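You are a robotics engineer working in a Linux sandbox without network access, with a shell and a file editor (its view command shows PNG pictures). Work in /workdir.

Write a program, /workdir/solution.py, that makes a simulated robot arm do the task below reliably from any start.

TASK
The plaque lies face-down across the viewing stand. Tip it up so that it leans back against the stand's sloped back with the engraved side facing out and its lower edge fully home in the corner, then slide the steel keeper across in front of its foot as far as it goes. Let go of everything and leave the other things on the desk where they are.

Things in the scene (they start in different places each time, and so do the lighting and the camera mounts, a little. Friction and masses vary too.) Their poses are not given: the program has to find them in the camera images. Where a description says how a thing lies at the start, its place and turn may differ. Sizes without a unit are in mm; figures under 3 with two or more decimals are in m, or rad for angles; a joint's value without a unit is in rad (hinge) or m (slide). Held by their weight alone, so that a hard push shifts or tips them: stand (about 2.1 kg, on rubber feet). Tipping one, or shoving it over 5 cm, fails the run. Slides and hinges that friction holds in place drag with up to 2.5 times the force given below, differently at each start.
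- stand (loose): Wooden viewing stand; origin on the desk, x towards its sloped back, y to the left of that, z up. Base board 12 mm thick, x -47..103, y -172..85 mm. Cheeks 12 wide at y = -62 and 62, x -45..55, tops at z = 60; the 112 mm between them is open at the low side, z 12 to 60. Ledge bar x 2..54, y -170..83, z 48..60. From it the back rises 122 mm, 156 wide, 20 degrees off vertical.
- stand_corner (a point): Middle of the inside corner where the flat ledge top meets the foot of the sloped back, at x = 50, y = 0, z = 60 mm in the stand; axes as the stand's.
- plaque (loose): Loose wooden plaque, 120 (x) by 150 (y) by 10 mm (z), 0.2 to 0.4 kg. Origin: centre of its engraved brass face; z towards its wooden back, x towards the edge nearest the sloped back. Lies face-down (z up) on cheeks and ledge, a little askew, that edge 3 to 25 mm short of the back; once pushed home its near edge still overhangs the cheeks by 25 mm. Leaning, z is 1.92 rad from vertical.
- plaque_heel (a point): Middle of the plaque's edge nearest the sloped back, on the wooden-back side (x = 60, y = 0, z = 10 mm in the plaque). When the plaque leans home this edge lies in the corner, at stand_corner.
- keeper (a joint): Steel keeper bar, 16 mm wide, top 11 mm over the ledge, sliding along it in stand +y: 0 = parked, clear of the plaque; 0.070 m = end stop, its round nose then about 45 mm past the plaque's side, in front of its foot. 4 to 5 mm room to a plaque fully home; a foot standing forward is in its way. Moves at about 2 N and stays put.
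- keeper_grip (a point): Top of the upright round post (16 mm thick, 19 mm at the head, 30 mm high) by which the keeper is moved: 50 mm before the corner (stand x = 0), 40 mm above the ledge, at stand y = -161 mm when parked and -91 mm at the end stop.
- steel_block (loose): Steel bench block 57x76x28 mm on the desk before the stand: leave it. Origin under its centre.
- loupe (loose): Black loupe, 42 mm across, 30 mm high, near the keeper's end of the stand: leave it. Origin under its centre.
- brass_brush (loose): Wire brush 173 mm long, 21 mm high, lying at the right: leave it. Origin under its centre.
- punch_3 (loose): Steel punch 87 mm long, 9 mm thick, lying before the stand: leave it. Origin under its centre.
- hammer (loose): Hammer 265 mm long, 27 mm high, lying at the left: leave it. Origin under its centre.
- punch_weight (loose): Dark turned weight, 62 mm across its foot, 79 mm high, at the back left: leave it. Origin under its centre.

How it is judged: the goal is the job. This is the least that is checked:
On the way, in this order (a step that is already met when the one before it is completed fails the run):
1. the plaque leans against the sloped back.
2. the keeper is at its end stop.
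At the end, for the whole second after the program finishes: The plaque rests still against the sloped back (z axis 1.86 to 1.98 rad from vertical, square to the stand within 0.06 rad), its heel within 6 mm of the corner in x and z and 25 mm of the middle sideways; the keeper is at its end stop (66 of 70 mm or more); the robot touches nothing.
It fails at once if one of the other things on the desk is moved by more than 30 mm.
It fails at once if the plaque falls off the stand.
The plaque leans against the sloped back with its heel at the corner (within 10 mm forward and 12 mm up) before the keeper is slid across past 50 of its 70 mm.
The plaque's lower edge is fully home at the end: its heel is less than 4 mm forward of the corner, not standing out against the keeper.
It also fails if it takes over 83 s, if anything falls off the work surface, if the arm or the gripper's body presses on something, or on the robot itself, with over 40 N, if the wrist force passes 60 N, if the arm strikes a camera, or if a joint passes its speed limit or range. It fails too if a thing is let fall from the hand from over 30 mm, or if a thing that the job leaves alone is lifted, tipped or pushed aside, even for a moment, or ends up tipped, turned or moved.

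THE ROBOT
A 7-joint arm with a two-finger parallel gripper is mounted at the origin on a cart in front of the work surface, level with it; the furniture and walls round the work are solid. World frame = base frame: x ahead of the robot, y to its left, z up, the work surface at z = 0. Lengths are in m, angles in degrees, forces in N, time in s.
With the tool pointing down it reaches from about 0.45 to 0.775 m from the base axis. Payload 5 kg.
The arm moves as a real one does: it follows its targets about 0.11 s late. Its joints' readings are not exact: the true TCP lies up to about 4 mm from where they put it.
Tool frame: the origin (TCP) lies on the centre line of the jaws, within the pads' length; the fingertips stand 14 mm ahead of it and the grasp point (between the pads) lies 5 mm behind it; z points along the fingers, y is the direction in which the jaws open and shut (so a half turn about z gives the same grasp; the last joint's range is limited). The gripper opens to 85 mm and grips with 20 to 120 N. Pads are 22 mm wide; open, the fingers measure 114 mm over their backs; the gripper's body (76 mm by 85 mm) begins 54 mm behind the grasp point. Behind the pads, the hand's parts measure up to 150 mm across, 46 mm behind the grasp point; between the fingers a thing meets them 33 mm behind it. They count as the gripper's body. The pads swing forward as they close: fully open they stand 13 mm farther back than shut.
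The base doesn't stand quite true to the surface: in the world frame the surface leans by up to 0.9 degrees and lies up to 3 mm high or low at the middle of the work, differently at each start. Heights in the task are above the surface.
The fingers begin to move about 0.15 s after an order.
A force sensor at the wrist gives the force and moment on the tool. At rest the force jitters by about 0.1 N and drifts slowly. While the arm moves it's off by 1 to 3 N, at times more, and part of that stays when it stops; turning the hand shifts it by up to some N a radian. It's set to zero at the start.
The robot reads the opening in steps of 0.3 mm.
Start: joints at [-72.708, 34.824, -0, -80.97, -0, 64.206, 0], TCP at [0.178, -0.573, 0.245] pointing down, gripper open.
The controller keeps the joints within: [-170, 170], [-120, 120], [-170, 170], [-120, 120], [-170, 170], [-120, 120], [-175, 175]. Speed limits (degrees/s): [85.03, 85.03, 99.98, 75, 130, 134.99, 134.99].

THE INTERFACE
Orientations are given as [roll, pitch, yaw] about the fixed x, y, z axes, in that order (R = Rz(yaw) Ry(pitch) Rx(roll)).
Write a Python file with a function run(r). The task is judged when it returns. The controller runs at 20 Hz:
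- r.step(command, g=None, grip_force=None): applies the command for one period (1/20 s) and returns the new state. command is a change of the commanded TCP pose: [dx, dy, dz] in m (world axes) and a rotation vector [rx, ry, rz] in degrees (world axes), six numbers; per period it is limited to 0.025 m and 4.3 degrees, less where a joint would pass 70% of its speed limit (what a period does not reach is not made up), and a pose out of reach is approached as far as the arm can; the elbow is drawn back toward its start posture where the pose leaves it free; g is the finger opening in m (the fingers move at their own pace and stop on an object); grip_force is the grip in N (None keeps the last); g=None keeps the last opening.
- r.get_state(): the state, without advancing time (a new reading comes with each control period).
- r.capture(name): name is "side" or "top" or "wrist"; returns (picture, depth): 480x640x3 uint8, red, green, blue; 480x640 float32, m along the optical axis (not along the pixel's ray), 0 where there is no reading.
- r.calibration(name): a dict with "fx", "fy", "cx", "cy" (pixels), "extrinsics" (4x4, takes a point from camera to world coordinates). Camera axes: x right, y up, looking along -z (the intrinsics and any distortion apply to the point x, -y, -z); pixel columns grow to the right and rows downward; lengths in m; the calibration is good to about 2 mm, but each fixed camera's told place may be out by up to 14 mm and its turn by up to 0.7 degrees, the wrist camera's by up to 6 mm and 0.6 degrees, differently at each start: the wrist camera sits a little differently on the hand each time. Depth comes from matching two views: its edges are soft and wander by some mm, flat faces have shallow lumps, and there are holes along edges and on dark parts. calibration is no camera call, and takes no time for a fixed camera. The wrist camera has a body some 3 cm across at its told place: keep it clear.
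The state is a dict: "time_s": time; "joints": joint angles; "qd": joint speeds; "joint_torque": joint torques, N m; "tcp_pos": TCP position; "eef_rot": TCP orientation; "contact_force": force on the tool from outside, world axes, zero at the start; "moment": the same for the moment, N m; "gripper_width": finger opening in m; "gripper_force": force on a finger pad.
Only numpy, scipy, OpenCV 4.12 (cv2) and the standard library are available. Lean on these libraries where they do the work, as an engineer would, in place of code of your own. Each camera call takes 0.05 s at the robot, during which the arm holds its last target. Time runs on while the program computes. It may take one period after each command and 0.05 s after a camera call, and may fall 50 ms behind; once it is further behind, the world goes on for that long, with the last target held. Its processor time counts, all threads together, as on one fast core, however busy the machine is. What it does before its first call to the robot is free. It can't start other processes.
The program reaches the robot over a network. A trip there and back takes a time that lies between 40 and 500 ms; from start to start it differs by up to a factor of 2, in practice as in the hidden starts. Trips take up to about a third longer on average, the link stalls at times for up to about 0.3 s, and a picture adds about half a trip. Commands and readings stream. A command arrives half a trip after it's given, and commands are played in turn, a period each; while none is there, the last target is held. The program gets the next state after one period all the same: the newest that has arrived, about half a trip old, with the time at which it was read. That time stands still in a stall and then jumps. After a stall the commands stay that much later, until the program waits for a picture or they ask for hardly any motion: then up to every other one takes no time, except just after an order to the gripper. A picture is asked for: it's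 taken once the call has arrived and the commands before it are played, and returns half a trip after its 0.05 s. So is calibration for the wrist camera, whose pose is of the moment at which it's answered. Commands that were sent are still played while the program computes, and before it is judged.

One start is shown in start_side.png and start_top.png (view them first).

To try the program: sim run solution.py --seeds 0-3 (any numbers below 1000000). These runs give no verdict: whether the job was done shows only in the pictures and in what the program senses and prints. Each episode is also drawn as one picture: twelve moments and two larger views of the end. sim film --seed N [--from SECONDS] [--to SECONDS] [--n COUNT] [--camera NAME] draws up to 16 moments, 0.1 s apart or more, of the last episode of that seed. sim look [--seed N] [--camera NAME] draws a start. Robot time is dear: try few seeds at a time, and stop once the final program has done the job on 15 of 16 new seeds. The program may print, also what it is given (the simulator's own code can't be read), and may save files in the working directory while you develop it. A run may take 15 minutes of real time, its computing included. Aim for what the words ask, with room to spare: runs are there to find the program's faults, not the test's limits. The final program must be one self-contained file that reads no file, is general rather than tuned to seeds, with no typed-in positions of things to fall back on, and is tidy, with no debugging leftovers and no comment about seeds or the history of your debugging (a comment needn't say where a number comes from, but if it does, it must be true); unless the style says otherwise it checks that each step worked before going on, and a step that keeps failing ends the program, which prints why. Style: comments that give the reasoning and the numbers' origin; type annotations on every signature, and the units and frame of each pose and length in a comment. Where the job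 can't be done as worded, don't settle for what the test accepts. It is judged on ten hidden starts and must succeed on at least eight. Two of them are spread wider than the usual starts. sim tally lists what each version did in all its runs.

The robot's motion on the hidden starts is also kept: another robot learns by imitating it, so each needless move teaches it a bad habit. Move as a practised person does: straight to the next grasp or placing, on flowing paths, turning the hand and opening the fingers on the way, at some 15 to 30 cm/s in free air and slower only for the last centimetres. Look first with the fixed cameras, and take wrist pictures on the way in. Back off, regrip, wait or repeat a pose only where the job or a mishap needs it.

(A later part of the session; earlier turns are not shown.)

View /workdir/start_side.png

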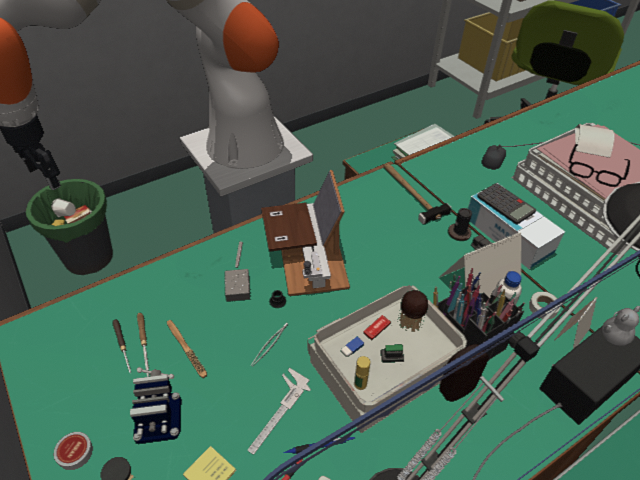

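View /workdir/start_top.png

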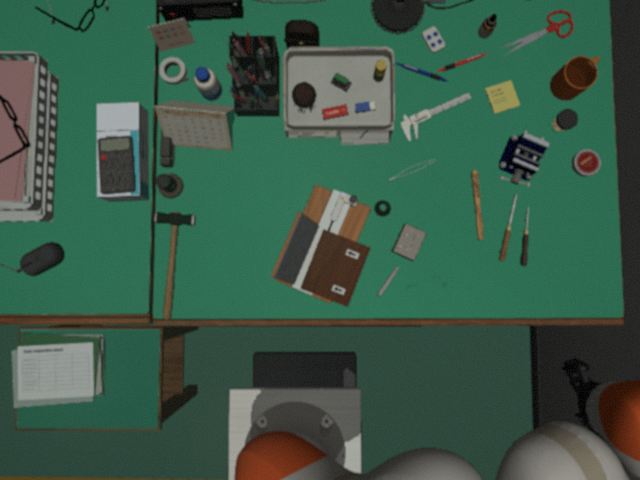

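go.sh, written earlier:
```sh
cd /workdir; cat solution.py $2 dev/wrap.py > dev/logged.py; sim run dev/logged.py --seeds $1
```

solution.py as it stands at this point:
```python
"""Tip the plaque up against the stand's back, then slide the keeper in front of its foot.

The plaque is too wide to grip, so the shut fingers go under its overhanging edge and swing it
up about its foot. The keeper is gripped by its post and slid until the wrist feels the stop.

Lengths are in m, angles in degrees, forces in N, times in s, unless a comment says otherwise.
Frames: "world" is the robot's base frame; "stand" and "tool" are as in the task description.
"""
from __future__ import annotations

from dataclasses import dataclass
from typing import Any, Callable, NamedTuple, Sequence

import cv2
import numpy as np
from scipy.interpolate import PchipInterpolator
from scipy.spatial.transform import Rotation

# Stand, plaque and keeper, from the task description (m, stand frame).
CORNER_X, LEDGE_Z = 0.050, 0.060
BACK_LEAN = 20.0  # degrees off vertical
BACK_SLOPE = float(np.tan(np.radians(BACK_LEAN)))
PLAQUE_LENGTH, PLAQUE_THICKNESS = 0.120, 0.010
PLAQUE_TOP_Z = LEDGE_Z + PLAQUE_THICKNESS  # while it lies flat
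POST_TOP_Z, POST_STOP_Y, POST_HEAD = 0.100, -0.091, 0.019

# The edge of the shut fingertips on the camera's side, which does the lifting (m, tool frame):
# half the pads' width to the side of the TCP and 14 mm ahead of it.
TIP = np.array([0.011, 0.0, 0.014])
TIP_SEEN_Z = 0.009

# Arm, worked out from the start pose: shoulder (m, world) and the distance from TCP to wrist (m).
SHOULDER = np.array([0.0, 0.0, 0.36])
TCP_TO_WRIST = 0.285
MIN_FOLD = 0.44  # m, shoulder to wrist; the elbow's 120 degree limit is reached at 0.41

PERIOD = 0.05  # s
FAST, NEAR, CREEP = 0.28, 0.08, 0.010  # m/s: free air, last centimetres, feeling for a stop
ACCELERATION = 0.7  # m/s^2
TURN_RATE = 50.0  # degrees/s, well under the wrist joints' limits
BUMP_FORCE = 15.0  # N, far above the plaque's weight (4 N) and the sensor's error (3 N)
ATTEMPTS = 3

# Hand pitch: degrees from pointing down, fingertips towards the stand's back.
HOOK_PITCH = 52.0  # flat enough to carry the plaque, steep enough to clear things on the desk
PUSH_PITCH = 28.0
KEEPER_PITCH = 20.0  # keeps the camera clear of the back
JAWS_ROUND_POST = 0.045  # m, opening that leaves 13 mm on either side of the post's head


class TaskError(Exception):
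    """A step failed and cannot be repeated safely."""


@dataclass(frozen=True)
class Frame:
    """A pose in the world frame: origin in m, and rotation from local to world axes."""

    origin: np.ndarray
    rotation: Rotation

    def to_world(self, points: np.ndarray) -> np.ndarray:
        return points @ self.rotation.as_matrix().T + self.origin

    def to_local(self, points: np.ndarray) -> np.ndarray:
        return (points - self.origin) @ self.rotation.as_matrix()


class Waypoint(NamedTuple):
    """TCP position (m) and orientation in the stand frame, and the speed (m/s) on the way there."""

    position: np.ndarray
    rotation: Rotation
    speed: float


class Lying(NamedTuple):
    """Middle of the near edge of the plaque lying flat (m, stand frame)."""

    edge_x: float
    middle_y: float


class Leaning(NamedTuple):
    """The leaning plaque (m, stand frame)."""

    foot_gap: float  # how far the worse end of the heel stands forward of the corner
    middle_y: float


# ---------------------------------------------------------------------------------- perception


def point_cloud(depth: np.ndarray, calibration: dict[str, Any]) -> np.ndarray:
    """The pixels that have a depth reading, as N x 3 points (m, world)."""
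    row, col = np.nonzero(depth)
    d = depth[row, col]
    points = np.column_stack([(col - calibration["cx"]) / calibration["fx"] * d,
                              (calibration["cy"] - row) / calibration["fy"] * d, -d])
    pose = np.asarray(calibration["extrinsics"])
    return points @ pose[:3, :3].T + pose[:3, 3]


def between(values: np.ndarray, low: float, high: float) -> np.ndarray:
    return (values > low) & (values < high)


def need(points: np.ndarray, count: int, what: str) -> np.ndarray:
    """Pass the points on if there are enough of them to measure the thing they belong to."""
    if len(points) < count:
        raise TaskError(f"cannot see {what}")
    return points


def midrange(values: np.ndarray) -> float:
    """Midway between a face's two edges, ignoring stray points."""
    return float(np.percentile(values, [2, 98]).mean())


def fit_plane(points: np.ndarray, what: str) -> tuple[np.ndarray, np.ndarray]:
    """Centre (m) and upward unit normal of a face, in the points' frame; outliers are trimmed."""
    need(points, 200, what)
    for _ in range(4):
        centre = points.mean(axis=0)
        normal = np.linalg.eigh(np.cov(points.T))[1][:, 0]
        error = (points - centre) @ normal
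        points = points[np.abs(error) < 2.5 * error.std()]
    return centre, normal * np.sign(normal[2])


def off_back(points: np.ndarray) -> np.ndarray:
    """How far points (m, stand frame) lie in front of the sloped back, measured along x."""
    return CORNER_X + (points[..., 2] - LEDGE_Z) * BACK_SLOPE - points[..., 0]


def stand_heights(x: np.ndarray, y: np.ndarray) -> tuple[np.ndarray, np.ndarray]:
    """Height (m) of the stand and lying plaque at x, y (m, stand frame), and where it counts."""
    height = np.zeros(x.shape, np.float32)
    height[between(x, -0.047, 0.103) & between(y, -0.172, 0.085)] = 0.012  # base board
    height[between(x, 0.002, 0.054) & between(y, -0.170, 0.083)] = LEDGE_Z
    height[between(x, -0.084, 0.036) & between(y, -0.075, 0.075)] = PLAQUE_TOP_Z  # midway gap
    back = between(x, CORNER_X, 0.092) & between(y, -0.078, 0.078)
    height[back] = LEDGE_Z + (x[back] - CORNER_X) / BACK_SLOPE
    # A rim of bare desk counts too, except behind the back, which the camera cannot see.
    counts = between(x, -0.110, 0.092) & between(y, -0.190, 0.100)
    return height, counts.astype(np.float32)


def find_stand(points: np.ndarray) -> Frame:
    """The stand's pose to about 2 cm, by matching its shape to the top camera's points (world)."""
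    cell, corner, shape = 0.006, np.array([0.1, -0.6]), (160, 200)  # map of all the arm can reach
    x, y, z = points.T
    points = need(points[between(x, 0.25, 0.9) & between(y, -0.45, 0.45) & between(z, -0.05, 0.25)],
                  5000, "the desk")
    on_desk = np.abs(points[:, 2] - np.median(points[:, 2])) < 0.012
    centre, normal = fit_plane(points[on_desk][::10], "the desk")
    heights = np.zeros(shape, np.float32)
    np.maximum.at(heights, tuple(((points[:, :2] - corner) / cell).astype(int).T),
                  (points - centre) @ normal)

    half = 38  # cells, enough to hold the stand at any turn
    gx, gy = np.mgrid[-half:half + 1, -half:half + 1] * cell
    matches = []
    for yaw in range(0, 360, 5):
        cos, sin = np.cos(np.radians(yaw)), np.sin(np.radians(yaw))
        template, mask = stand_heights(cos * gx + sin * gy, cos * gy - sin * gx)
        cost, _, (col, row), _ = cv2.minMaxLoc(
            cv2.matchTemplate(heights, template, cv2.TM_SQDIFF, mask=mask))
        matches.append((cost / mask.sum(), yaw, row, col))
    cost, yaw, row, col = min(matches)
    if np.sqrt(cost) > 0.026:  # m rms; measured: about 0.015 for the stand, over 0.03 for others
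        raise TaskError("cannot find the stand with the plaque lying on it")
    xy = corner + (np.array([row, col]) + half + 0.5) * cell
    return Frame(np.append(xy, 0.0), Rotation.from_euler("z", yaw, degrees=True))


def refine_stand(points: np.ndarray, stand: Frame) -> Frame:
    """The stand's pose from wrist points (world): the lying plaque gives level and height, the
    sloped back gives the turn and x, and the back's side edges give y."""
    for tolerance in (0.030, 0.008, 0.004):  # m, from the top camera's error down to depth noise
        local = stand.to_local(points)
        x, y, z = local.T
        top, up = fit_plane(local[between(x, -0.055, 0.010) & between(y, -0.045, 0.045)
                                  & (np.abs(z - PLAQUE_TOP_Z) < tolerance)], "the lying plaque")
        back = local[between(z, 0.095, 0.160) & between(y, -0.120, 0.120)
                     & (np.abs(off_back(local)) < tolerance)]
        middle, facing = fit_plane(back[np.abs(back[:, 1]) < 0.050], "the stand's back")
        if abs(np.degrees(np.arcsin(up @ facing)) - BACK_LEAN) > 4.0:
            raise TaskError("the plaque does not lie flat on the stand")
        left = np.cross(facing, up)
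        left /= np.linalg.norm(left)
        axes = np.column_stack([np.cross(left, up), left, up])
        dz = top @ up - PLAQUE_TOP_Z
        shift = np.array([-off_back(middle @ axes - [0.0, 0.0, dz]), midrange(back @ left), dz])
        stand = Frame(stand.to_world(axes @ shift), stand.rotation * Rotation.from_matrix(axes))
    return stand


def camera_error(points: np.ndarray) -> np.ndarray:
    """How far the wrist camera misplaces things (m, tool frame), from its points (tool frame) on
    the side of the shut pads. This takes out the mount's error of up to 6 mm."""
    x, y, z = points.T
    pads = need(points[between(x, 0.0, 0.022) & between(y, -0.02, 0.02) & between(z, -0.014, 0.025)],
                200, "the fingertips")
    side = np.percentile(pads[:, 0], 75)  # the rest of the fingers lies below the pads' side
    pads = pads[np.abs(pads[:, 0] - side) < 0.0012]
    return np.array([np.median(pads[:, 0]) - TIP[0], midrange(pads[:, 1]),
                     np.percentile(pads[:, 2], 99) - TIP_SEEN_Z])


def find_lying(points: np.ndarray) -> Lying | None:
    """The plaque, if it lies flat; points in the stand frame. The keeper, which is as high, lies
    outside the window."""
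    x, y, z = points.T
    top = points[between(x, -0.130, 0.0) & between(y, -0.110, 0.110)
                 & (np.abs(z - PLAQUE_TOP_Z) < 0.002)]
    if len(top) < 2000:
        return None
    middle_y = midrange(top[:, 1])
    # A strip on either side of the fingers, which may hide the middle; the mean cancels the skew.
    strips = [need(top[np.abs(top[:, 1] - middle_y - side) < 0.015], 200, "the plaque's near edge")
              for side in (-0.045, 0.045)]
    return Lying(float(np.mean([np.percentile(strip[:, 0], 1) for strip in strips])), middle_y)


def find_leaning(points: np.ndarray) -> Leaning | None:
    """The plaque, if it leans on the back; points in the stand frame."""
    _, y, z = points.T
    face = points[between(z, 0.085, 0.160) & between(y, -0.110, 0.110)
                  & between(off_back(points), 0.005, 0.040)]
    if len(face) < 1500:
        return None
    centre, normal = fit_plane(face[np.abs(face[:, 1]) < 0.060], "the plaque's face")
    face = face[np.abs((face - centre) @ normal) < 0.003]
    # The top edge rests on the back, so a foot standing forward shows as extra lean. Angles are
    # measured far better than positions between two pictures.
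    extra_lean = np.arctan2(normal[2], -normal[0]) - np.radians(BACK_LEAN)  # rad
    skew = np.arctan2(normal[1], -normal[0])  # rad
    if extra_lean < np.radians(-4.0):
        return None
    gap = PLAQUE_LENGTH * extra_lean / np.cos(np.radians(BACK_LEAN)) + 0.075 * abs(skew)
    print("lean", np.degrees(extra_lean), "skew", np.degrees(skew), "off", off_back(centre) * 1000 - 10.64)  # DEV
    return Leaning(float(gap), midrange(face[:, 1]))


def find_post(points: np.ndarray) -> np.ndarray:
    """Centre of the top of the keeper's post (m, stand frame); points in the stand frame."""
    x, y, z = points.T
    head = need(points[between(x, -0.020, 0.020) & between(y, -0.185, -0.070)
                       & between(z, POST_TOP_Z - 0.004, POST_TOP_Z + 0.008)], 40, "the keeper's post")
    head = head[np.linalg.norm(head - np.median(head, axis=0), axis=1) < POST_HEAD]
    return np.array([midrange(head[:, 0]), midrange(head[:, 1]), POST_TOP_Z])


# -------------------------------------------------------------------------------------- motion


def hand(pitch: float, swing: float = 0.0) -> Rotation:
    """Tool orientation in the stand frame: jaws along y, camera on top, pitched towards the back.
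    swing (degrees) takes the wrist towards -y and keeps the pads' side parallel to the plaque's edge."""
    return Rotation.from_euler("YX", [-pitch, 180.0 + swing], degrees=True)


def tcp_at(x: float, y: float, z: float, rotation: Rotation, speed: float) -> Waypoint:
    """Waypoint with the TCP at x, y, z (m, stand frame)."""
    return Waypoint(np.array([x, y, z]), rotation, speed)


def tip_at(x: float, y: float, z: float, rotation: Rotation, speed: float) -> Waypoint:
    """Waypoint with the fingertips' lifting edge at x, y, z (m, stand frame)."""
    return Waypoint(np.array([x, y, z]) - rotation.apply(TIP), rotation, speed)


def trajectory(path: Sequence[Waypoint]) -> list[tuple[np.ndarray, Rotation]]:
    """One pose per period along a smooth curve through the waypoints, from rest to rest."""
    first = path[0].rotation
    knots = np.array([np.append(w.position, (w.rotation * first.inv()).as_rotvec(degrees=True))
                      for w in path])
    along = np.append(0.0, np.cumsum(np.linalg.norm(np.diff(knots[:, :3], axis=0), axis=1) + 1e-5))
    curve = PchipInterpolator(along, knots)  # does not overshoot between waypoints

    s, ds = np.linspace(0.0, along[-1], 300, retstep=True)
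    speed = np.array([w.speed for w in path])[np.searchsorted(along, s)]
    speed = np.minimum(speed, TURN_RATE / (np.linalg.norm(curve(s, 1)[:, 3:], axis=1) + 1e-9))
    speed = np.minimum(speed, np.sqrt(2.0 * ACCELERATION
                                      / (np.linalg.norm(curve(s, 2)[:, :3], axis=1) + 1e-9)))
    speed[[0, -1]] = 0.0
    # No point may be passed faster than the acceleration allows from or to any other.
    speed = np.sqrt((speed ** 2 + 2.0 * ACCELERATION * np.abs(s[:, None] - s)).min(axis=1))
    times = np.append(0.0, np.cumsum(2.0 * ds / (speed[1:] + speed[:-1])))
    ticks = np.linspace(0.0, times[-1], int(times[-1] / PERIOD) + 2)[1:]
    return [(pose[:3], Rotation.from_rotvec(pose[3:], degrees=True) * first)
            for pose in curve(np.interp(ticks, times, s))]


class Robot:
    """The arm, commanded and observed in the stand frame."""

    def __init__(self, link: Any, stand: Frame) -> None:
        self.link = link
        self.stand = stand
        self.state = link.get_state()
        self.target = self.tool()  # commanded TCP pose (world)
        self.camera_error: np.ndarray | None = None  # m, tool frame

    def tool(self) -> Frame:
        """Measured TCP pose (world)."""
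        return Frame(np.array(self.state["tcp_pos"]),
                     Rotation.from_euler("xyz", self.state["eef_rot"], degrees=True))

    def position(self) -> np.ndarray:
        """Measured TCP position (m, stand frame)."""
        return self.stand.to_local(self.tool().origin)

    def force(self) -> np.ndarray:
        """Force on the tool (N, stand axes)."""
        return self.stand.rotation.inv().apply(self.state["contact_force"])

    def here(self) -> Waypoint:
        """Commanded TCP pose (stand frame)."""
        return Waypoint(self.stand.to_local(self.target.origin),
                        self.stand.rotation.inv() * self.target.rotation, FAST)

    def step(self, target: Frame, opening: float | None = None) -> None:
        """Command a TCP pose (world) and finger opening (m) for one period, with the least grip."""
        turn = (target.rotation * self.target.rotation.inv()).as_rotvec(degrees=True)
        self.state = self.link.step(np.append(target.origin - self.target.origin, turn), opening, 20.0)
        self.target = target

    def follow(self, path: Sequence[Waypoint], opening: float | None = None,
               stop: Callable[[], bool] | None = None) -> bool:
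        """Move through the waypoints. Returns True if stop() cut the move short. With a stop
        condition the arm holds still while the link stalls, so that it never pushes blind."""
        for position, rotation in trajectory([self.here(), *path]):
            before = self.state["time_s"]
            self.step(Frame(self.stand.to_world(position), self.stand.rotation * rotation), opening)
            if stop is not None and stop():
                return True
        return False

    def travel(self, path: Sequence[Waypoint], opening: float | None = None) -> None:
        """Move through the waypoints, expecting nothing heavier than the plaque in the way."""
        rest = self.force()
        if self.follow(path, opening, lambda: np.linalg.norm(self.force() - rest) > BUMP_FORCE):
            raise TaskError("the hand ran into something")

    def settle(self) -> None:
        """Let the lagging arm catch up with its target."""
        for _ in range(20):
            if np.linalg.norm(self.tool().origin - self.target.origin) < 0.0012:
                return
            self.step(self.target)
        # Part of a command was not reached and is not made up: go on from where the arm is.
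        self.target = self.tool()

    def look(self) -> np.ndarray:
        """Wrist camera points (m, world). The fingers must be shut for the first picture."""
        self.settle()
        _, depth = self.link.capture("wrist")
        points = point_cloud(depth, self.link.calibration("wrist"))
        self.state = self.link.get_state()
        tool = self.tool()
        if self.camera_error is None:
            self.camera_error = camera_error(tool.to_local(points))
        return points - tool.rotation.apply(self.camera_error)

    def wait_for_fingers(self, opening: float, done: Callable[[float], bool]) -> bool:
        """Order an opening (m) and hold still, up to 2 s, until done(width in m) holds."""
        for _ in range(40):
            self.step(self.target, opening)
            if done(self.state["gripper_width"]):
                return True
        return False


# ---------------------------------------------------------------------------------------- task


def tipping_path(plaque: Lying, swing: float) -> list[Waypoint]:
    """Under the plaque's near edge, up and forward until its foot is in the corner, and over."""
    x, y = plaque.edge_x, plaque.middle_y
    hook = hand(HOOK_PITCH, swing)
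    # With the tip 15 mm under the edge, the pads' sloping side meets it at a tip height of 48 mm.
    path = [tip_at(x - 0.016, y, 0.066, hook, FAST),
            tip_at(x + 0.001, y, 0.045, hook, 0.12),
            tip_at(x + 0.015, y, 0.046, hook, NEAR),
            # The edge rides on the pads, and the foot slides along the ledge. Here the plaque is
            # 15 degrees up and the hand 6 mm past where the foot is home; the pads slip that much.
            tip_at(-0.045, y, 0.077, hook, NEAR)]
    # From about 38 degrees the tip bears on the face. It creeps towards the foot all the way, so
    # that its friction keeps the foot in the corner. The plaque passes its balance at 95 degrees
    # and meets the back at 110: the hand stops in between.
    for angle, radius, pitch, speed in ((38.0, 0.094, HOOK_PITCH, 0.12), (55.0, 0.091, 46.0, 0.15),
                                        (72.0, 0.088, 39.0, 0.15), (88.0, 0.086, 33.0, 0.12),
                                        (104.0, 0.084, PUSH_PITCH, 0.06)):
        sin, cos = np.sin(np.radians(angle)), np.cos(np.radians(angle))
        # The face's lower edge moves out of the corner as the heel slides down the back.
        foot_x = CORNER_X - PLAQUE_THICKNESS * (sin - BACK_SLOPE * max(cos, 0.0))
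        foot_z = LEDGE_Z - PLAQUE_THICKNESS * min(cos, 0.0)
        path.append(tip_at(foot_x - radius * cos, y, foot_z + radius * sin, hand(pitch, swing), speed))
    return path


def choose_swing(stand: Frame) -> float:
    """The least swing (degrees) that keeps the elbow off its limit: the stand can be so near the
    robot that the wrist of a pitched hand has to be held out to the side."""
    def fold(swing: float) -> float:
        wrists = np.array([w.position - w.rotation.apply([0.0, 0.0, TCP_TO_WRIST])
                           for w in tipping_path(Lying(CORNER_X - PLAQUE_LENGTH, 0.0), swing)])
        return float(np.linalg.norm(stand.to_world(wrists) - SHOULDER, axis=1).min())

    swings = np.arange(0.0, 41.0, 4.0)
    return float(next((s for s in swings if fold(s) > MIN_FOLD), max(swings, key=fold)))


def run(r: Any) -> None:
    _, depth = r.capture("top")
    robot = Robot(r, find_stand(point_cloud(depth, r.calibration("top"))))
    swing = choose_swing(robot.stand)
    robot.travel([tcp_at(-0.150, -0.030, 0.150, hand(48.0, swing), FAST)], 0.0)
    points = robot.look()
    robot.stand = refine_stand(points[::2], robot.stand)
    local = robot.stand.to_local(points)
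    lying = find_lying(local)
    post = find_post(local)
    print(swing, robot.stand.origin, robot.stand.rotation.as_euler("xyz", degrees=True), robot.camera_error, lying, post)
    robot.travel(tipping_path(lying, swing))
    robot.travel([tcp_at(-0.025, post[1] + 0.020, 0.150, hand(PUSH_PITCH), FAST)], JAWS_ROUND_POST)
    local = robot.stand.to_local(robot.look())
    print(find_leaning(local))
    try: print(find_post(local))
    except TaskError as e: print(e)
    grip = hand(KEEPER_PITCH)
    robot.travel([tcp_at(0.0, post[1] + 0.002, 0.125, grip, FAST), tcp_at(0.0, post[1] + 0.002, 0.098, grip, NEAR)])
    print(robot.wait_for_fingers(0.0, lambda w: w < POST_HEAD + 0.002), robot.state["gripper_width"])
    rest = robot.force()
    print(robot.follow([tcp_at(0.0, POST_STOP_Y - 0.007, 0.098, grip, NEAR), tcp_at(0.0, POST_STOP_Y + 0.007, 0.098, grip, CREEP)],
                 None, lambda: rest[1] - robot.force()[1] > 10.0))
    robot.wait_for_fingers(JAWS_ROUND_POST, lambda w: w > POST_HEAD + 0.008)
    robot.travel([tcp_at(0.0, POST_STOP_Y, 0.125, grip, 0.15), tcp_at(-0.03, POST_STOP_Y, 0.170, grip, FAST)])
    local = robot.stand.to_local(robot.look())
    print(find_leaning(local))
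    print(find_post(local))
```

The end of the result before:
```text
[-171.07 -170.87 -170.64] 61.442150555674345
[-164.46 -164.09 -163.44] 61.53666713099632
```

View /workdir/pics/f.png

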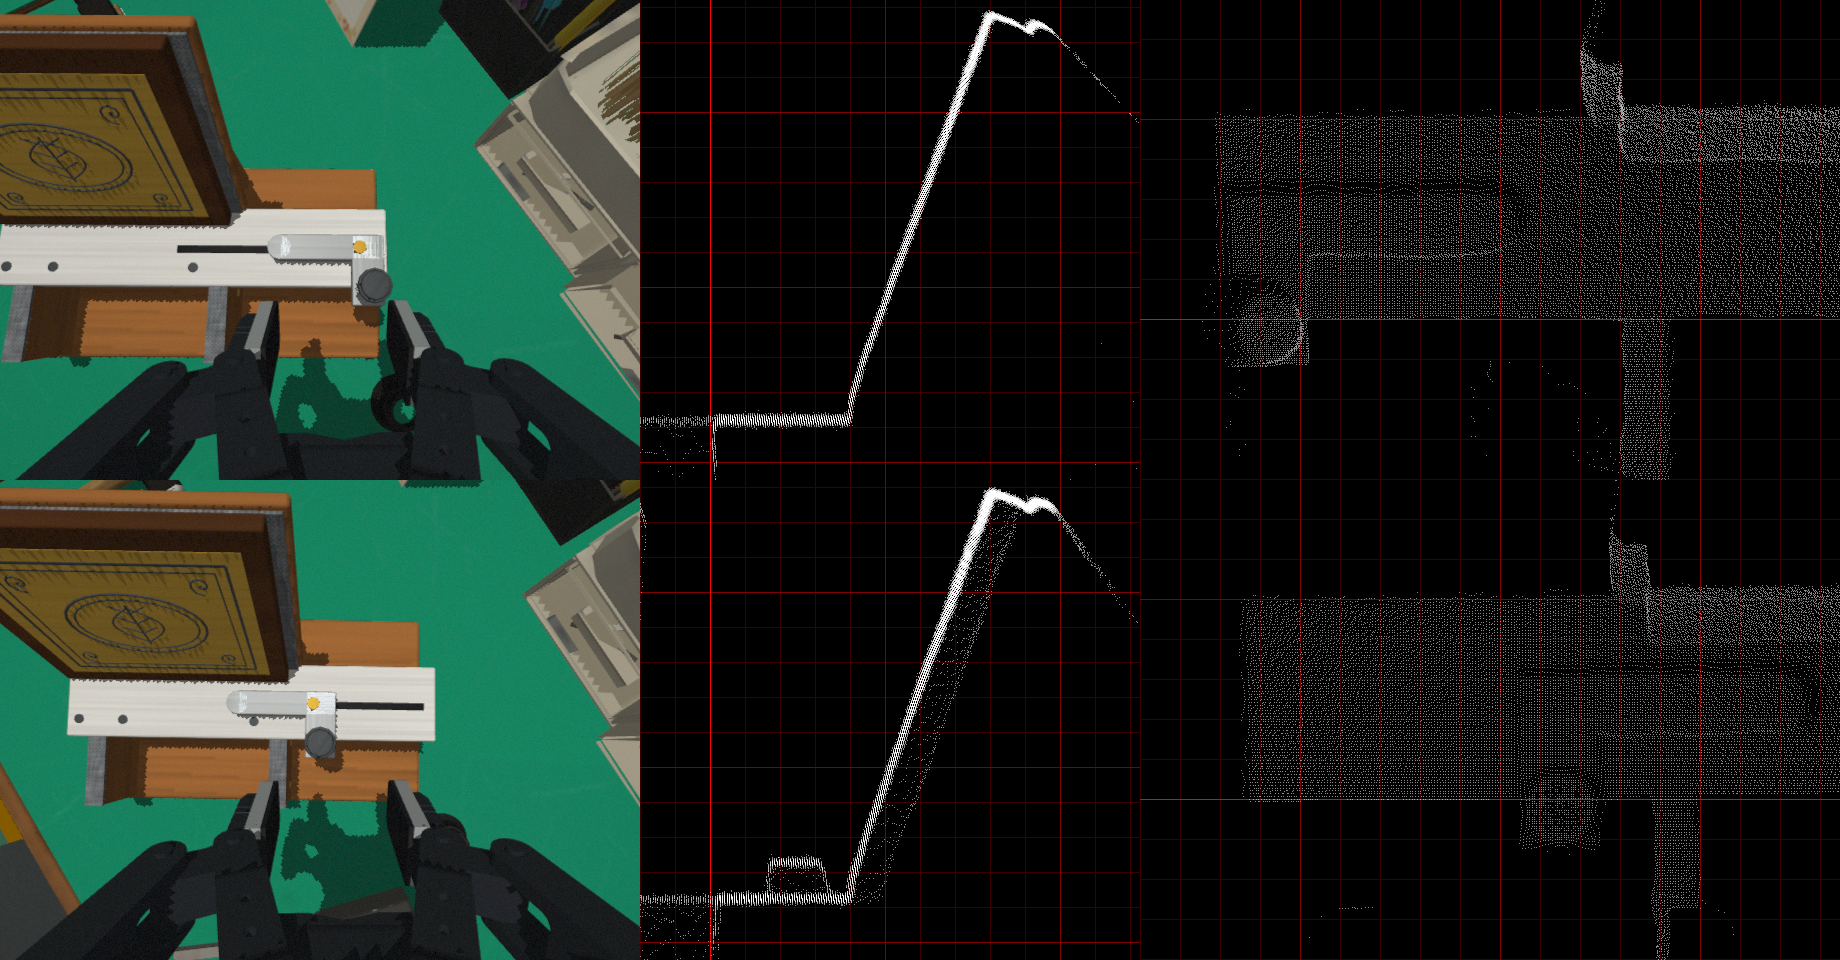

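```bash
cd /workdir; python3 - <<'E'
s=open('solution.py').read()
def rep(a,b):
    global s
    assert s.count(a)==1,a
    s=s.replace(a,b)
def span(a,b,new):
    global s
    i=s.index(a); j=s.index(b,i) if b else len(s)
    s=s[:i]+new+s[j:]
rep("The keeper is gripped by its post and slid until the wrist feels the stop.","Then the open jaws go round the keeper's post and one pad pushes it along\nuntil the wrist feels the stop. Wrist pictures taken between these moves check each result.")
rep('''PLAQUE_TOP_Z = LEDGE_Z + PLAQUE_THICKNESS  # while it lies flat
POST_TOP_Z, POST_STOP_Y, POST_HEAD = 0.100, -0.091, 0.019
''','''PLAQUE_WIDTH = 0.150
LEDGE_END_Y = -0.170
POST_TOP_Z, POST_STOP_Y, POST_HEAD = 0.100, -0.091, 0.019
# Top of the lying plaque as the wrist camera sees it: 8.5 mm over the ledge, by measurement.
PLAQUE_TOP_Z = LEDGE_Z + 0.0085

# What counts as done (m): half the task's 4 mm for the foot, and 67 of the keeper's 70 mm.
FOOT_TOLERANCE, KEEPER_TOLERANCE = 0.002, 0.003
''')
rep("TIP_SEEN_Z = 0.009\n","TIP_SEEN_Z = 0.009  # where the pads' depth readings end, by measurement\n")
rep("FAST, NEAR, CREEP = 0.28, 0.08, 0.010  # m/s: free air, last centimetres, feeling for a stop","FAST, NEAR, CREEP = 0.28, 0.08, 0.008  # m/s: free air, last centimetres, feeling for a stop\n# The arm gives about 8 N per mm and the stand slips at about 10 N (both measured), so when\n# feeling for a stop the command may lead the last reading by no more than this (m).\nMAX_LEAD = 0.0014")
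span("class Leaning","# ------",'''class Standing(NamedTuple):
    """The leaning plaque and the keeper (m, stand frame)."""

    foot_gap: float  # how far the worse end of the heel stands forward of the corner
    middle_y: float  # of the plaque
    post: np.ndarray  # centre of the top of the keeper's post
    to_go: float  # the keeper's way to its end stop


''')
span("def find_leaning","def find_post",'''def find_standing(points: np.ndarray) -> Standing | None:
    """The plaque and keeper, if the plaque leans on the back; points in the stand frame."""
    x, y, z = points.T
    face = points[between(z, 0.085, 0.160) & between(y, -0.110, 0.110)
                  & between(off_back(points), 0.006, 0.040)]
    if len(face) < 1500:
        return None
    centre, normal = fit_plane(face[np.abs(face[:, 1]) < 0.050], "the plaque's face")
    face = face[np.abs((face - centre) @ normal) < 0.002]
    # The top edge rests on the back, so a foot standing forward shows as extra lean. From one
    # picture to the next, angles carry over better than positions do.
    extra_lean = np.arctan2(normal[2], -normal[0]) - np.radians(BACK_LEAN)  # rad
    skew = np.arctan2(normal[1], -normal[0])  # rad
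    if extra_lean < np.radians(-3.0):  # not over its balance point
        return None
    gap = PLAQUE_LENGTH * extra_lean / np.cos(np.radians(BACK_LEAN)) + PLAQUE_WIDTH / 2 * abs(skew)
    middle_y = np.percentile(face[:, 1], 1) + PLAQUE_WIDTH / 2  # the far side may be out of view

    # The keeper is measured from the ledge's end in the same picture, so camera errors cancel.
    ledge = need(points[between(x, 0.038, 0.052) & between(y, -0.200, -0.120)
                        & (np.abs(z - LEDGE_Z) < 0.004)], 100, "the ledge's end")
    stop_y = np.percentile(ledge[:, 1], 1) + POST_STOP_Y - LEDGE_END_Y
    post = find_post(points)
    print("lean %.2f skew %.2f off %.1f gap %.1f mid %.1f ledge z %.1f stop %.1f post %.1f %.1f to_go %.1f" % (np.degrees(extra_lean), np.degrees(skew), off_back(centre) * 1000 - 10.64, gap*1000, middle_y*1000, np.median(ledge[:,2])*1000, stop_y*1000, post[0]*1000, post[1]*1000, (stop_y-post[1])*1000))  # DEV
    return Standing(float(gap), float(middle_y), post, float(stop_y - post[1]))


''')
rep('''Returns True if stop() cut the move short. With a stop
        condition the arm holds still while the link stalls, so that it never pushes blind."""''','''Returns True if stop() cut the move short."""''')
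rep('''            before = self.state["time_s"]\n''','')
rep('''opening: float | None = None,
               stop: Callable[[], bool] | None = None) -> bool:''','''stop: Callable[[], bool],
               opening: float | None = None) -> bool:''')
rep("if stop is not None and stop():","if stop():")
rep("self.follow(path, opening, lambda: np.linalg.norm(self.force() - rest) > BUMP_FORCE)","self.follow(path, lambda: np.linalg.norm(self.force() - rest) > BUMP_FORCE, opening)")
rep('''    def settle(self)''','''    def creep(self, axis: int, goal: float, limit: float) -> None:
        """Push slowly along a stand axis until the TCP is commanded to goal (m) or the force
        against the motion reads more than limit (N). A stalled link halts the push by itself,
        since the command never gets far ahead of the last reading."""
        position = self.here().position
        for _ in range(120):  # 6 s
            if position[axis] >= goal or -self.force()[axis] > limit:
                return
            room = self.position()[axis] + MAX_LEAD - position[axis]
            position[axis] += np.clip(room, 0.0, CREEP * PERIOD)
            self.step(Frame(self.stand.to_world(position), self.target.rotation))

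    def settle(self)''')
span("    def wait_for_fingers","# ------","\n")
span("            # The edge rides","    # From about",'''            # The edge rides up on the pads and draws the foot along the ledge. Here the plaque is
            # 15 degrees up and just home.
            tip_at(-0.051, y, 0.079, hook, NEAR)]
''')
rep('''    # From about 38 degrees the tip bears on the face. It creeps towards the foot all the way, so
    # that its friction keeps the foot in the corner.''','''    # Now the pads lie flat enough on the plaque to slip. The tip creeps towards the foot all the
    # way, so that its friction keeps the foot in the corner.''')
rep(''' The plaque passes its balance at 95 degrees
    # and meets the back at 110: the hand stops in between.''',''' The plaque passes its balance at
    # 95 degrees and meets the back at 110: the hand stops in between.''')
span("def run(",None,'''def inspect(robot: Robot, lead_in: Sequence[Waypoint]) -> np.ndarray:
    """Go on to just above and before the parked keeper's post, opening the jaws for it, and look
    at the plaque from there. Returns the points (m, stand frame)."""
    robot.travel([*lead_in, tcp_at(-0.025, -0.130, 0.150, hand(PUSH_PITCH), FAST)], JAWS_ROUND_POST)
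    return robot.stand.to_local(robot.look())


def still_standing(points: np.ndarray) -> Standing:
    """find_standing, for when the plaque has been up already; points in the stand frame."""
    seen = find_standing(points)
    if seen is None:
        raise TaskError("the plaque no longer leans on the back")
    return seen


def tip_up(robot: Robot, swing: float) -> Standing:
    """Tip the plaque up against the back; swing in degrees."""
    for _ in range(ATTEMPTS):
        # On the way in, with the whole stand and the shut fingertips in the wrist camera's view.
        robot.travel([tcp_at(-0.150, -0.030, 0.150, hand(48.0, swing), FAST)], 0.0)
        points = robot.look()
        robot.stand = refine_stand(points[::2], robot.stand)
        plaque = find_lying(robot.stand.to_local(points))
        print(swing, robot.stand.origin.round(3), robot.stand.rotation.as_euler("xyz", degrees=True).round(1), (robot.camera_error*1000).round(1), np.round(plaque,4))  # DEV
        if plaque is None:
            raise TaskError("cannot see the plaque on the stand")
        robot.travel(tipping_path(plaque, swing))
        points = inspect(robot, [])
        seen = find_standing(points)
        if seen is not None:
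            return seen
        if find_lying(points) is None:
            raise TaskError("the plaque neither leans on the back nor lies flat")
        print("The plaque is still lying flat.")
    raise TaskError("the plaque would not tip up")


def press_foot(robot: Robot, seen: Standing, swing: float) -> Standing:
    """Push a foot that stands forward into the corner; swing in degrees."""
    print(f"The plaque's foot stands {seen.foot_gap * 1000:.1f} mm forward: pressing it home.")
    rotation = hand(PUSH_PITCH, swing)
    y, z = seen.middle_y, LEDGE_Z + 0.021  # as low as leaves the fingertips 10 mm over the ledge
    home_x = CORNER_X + (z - LEDGE_Z) * BACK_SLOPE - PLAQUE_THICKNESS / np.cos(np.radians(BACK_LEAN))
    x = home_x - seen.foot_gap - 0.004
    above = tip_at(x - 0.020, y - 0.020, 0.130, rotation, FAST)
    robot.travel([above, tip_at(x - 0.008, y, z + 0.006, rotation, 0.15),
                  tip_at(x, y, z, rotation, NEAR)], 0.0)
    robot.settle()
    # The foot slides at under 3 N, so 5 N means that it is in the corner.
    robot.creep(0, tip_at(home_x + 0.003, y, z, rotation, CREEP).position[0], 5.0 - robot.force()[0])
    robot.travel([tip_at(home_x - 0.012, y, z + 0.006, rotation, NEAR)])
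    return still_standing(inspect(robot, [above]))


def slide_keeper(robot: Robot, seen: Standing) -> Standing:
    """Lower the open jaws round the post and push it to its stop. Pushing with one pad, rather
    than gripping, keeps the stiff arm from loading the slide sideways."""
    rotation = hand(KEEPER_PITCH)
    x, y, _ = seen.post
    z = POST_TOP_Z - 0.004  # the fingertips pass 10 mm over the keeper's bar
    slack = (JAWS_ROUND_POST - POST_HEAD) / 2
    end_y = y + seen.to_go + slack  # of the TCP, with the keeper at its stop
    rest = -robot.force()[1]
    pushes: list[float] = []  # N, against the motion

    def blocked() -> bool:
        """The slide drags with up to 5 N, and a single reading may be out by 3 N."""
        pushes.append(-robot.force()[1])
        return min(pushes[-2:]) > rest + 7.5

    if not robot.follow([tcp_at(x, y, z + 0.028, rotation, FAST),
                         tcp_at(x, y + 0.002, z + 0.004, rotation, 0.10),
                         tcp_at(x, y + 0.010, z, rotation, NEAR),
                         tcp_at(x, end_y - 0.004, z, rotation, NEAR)], blocked):
        drag = max(float(np.median(pushes[-10:])), rest)
        robot.creep(1, end_y + 0.004, drag + 2.5)
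    print("rest %.1f drag %.1f now %.1f; stop at %.1f, cmd %.1f" % (rest, np.median(pushes[-10:]), -robot.force()[1], (robot.position()[1]-end_y)*1000, (robot.here().position[1]-end_y)*1000))  # DEV
    # Off the post first, so as not to drag it, then up to where the camera sees the result.
    y = robot.position()[1] - 0.008
    robot.travel([tcp_at(x, y, z + 0.004, rotation, NEAR), tcp_at(x, y - 0.004, z + 0.028, rotation, 0.15),
                  tcp_at(-0.025, y - 0.008, 0.160, rotation, FAST)])
    return still_standing(robot.stand.to_local(robot.look()))


def do_task(link: Any) -> None:
    _, depth = link.capture("top")
    robot = Robot(link, find_stand(point_cloud(depth, link.calibration("top"))))
    swing = choose_swing(robot.stand)
    seen = tip_up(robot, swing)
    presses = slides = 0
    while seen.foot_gap > FOOT_TOLERANCE or seen.to_go > KEEPER_TOLERANCE:
        if seen.foot_gap > FOOT_TOLERANCE:
            if presses == ATTEMPTS:
                raise TaskError("the plaque's foot will not stay in the corner")
            seen, presses = press_foot(robot, seen, swing), presses + 1
        else:
            if slides == ATTEMPTS:
                raise TaskError("the keeper will not reach its end stop")
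            seen, slides = slide_keeper(robot, seen), slides + 1
    if abs(seen.middle_y) > 0.025:
        raise TaskError("the plaque stands too far to one side")


def run(r: Any) -> None:
    try:
        do_task(r)
    except TaskError as error:
        print(f"Stopped: {error}.")
    else:
        print("Done: the plaque leans home and the keeper is at its stop.")
''')
open('solution.py','w').write(s)
E
bash dev/go.sh 1-4
```

```text
seed 1: ran (13.18 s, 0.33 s of it while the program computed)
  peaks (forces smoothed over 0.04 s; joint_speed as a share of its limit): {'wrist_N': 8.84, 'joint_speed': 0.48}
  printed:
    4.0 [ 0.445 -0.046  0.002] [ 0.6  0.7 69.8] [-3.3 -4.7 -0.1] [-0.083  -0.0084]
    lean -0.04 skew 0.07 off 2.5 gap 0.0 mid -9.4 ledge z 60.0 stop -91.6 post -2.4 -155.7 to_go 64.2
    rest -2.0 drag 0.5 now 3.2; stop at -0.4, cmd 0.9
    lean 0.01 skew 0.03 off 2.5 gap 0.1 mid -8.5 ledge z 60.4 stop -91.2 post -1.9 -92.1 to_go 0.9
    Done: the plaque leans home and the keeper is at its stop.
    /workdir/data/r_444_-45.pkl
seed 2: ran (13.1 s, 0.15 s of it while the program computed)
  peaks (forces smoothed over 0.04 s; joint_speed as a share of its limit): {'wrist_N': 8.83, 'joint_speed': 0.61}
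  printed:
    4.0 [ 0.469 -0.018  0.001] [ 0.  -0.3 59.7] [-5.3  0.1  1.1] [-0.0829  0.0047]
    lean -0.02 skew 0.04 off 1.2 gap -0.0 mid 7.2 ledge z 60.0 stop -90.2 post -1.2 -158.7 to_go 68.5
    rest -1.2 drag 4.0 now 6.6; stop at -0.1, cmd 1.2
    lean -0.08 skew 0.02 off 1.6 gap -0.2 mid 7.6 ledge z 60.5 stop -89.8 post -1.0 -91.1 to_go 1.3
    Done: the plaque leans home and the keeper is at its stop.
    /workdir/data/r_469_-17.pkl
seed 3: ran (13.78 s, 0.39 s of it while the program computed)
  peaks (forces smoothed over 0.04 s; joint_speed as a share of its limit): {'wrist_N': 7.5, 'joint_speed': 0.56}
  printed:
    0.0 [ 0.497  0.028 -0.002] [-0.7  0.1 74.4] [-0.4 -0.5 -2.4] [-0.0932 -0.0002]
    lean -0.09 skew 0.25 off 2.2 gap 0.1 mid 0.6 ledge z 60.7 stop -92.3 post -2.5 -155.9 to_go 63.6
    rest -0.6 drag 2.9 now 5.9; stop at 0.2, cmd 1.5
    lean -0.13 skew 0.38 off 2.4 gap 0.2 mid 2.1 ledge z 60.9 stop -91.2 post -2.1 -91.8 to_go 0.6
    Done: the plaque leans home and the keeper is at its stop.
    /workdir/data/r_496_27.pkl
seed 4: ran (14.46 s, 0.33 s of it while the program computed)
  peaks (forces smoothed over 0.04 s; joint_speed as a share of its limit): {'wrist_N': 8.32, 'joint_speed': 0.7}
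  printed:
    0.0 [0.551 0.054 0.002] [ 0.1  1.  60.1] [ 0.4 -0.8  4.5] [-0.0826 -0.0012]
    lean -0.17 skew 0.07 off 2.7 gap -0.3 mid -0.3 ledge z 60.6 stop -92.6 post -2.4 -155.6 to_go 63.1
    rest 1.7 drag 6.2 now 8.9; stop at 0.0, cmd 1.3
    lean -0.26 skew 0.15 off 3.0 gap -0.4 mid 0.3 ledge z 61.2 stop -91.7 post -2.1 -92.6 to_go 0.9
    Done: the plaque leans home and the keeper is at its stop.
    /workdir/data/r_550_54.pkl
seed 1 drawn, picture: /workdir/pics/film_18_1.png
seed 2 drawn, picture: /workdir/pics/film_18_2.png
seed 3 drawn, picture: /workdir/pics/film_18_3.png
seed 4 drawn, picture: /workdir/pics/film_18_4.png
4 run
```

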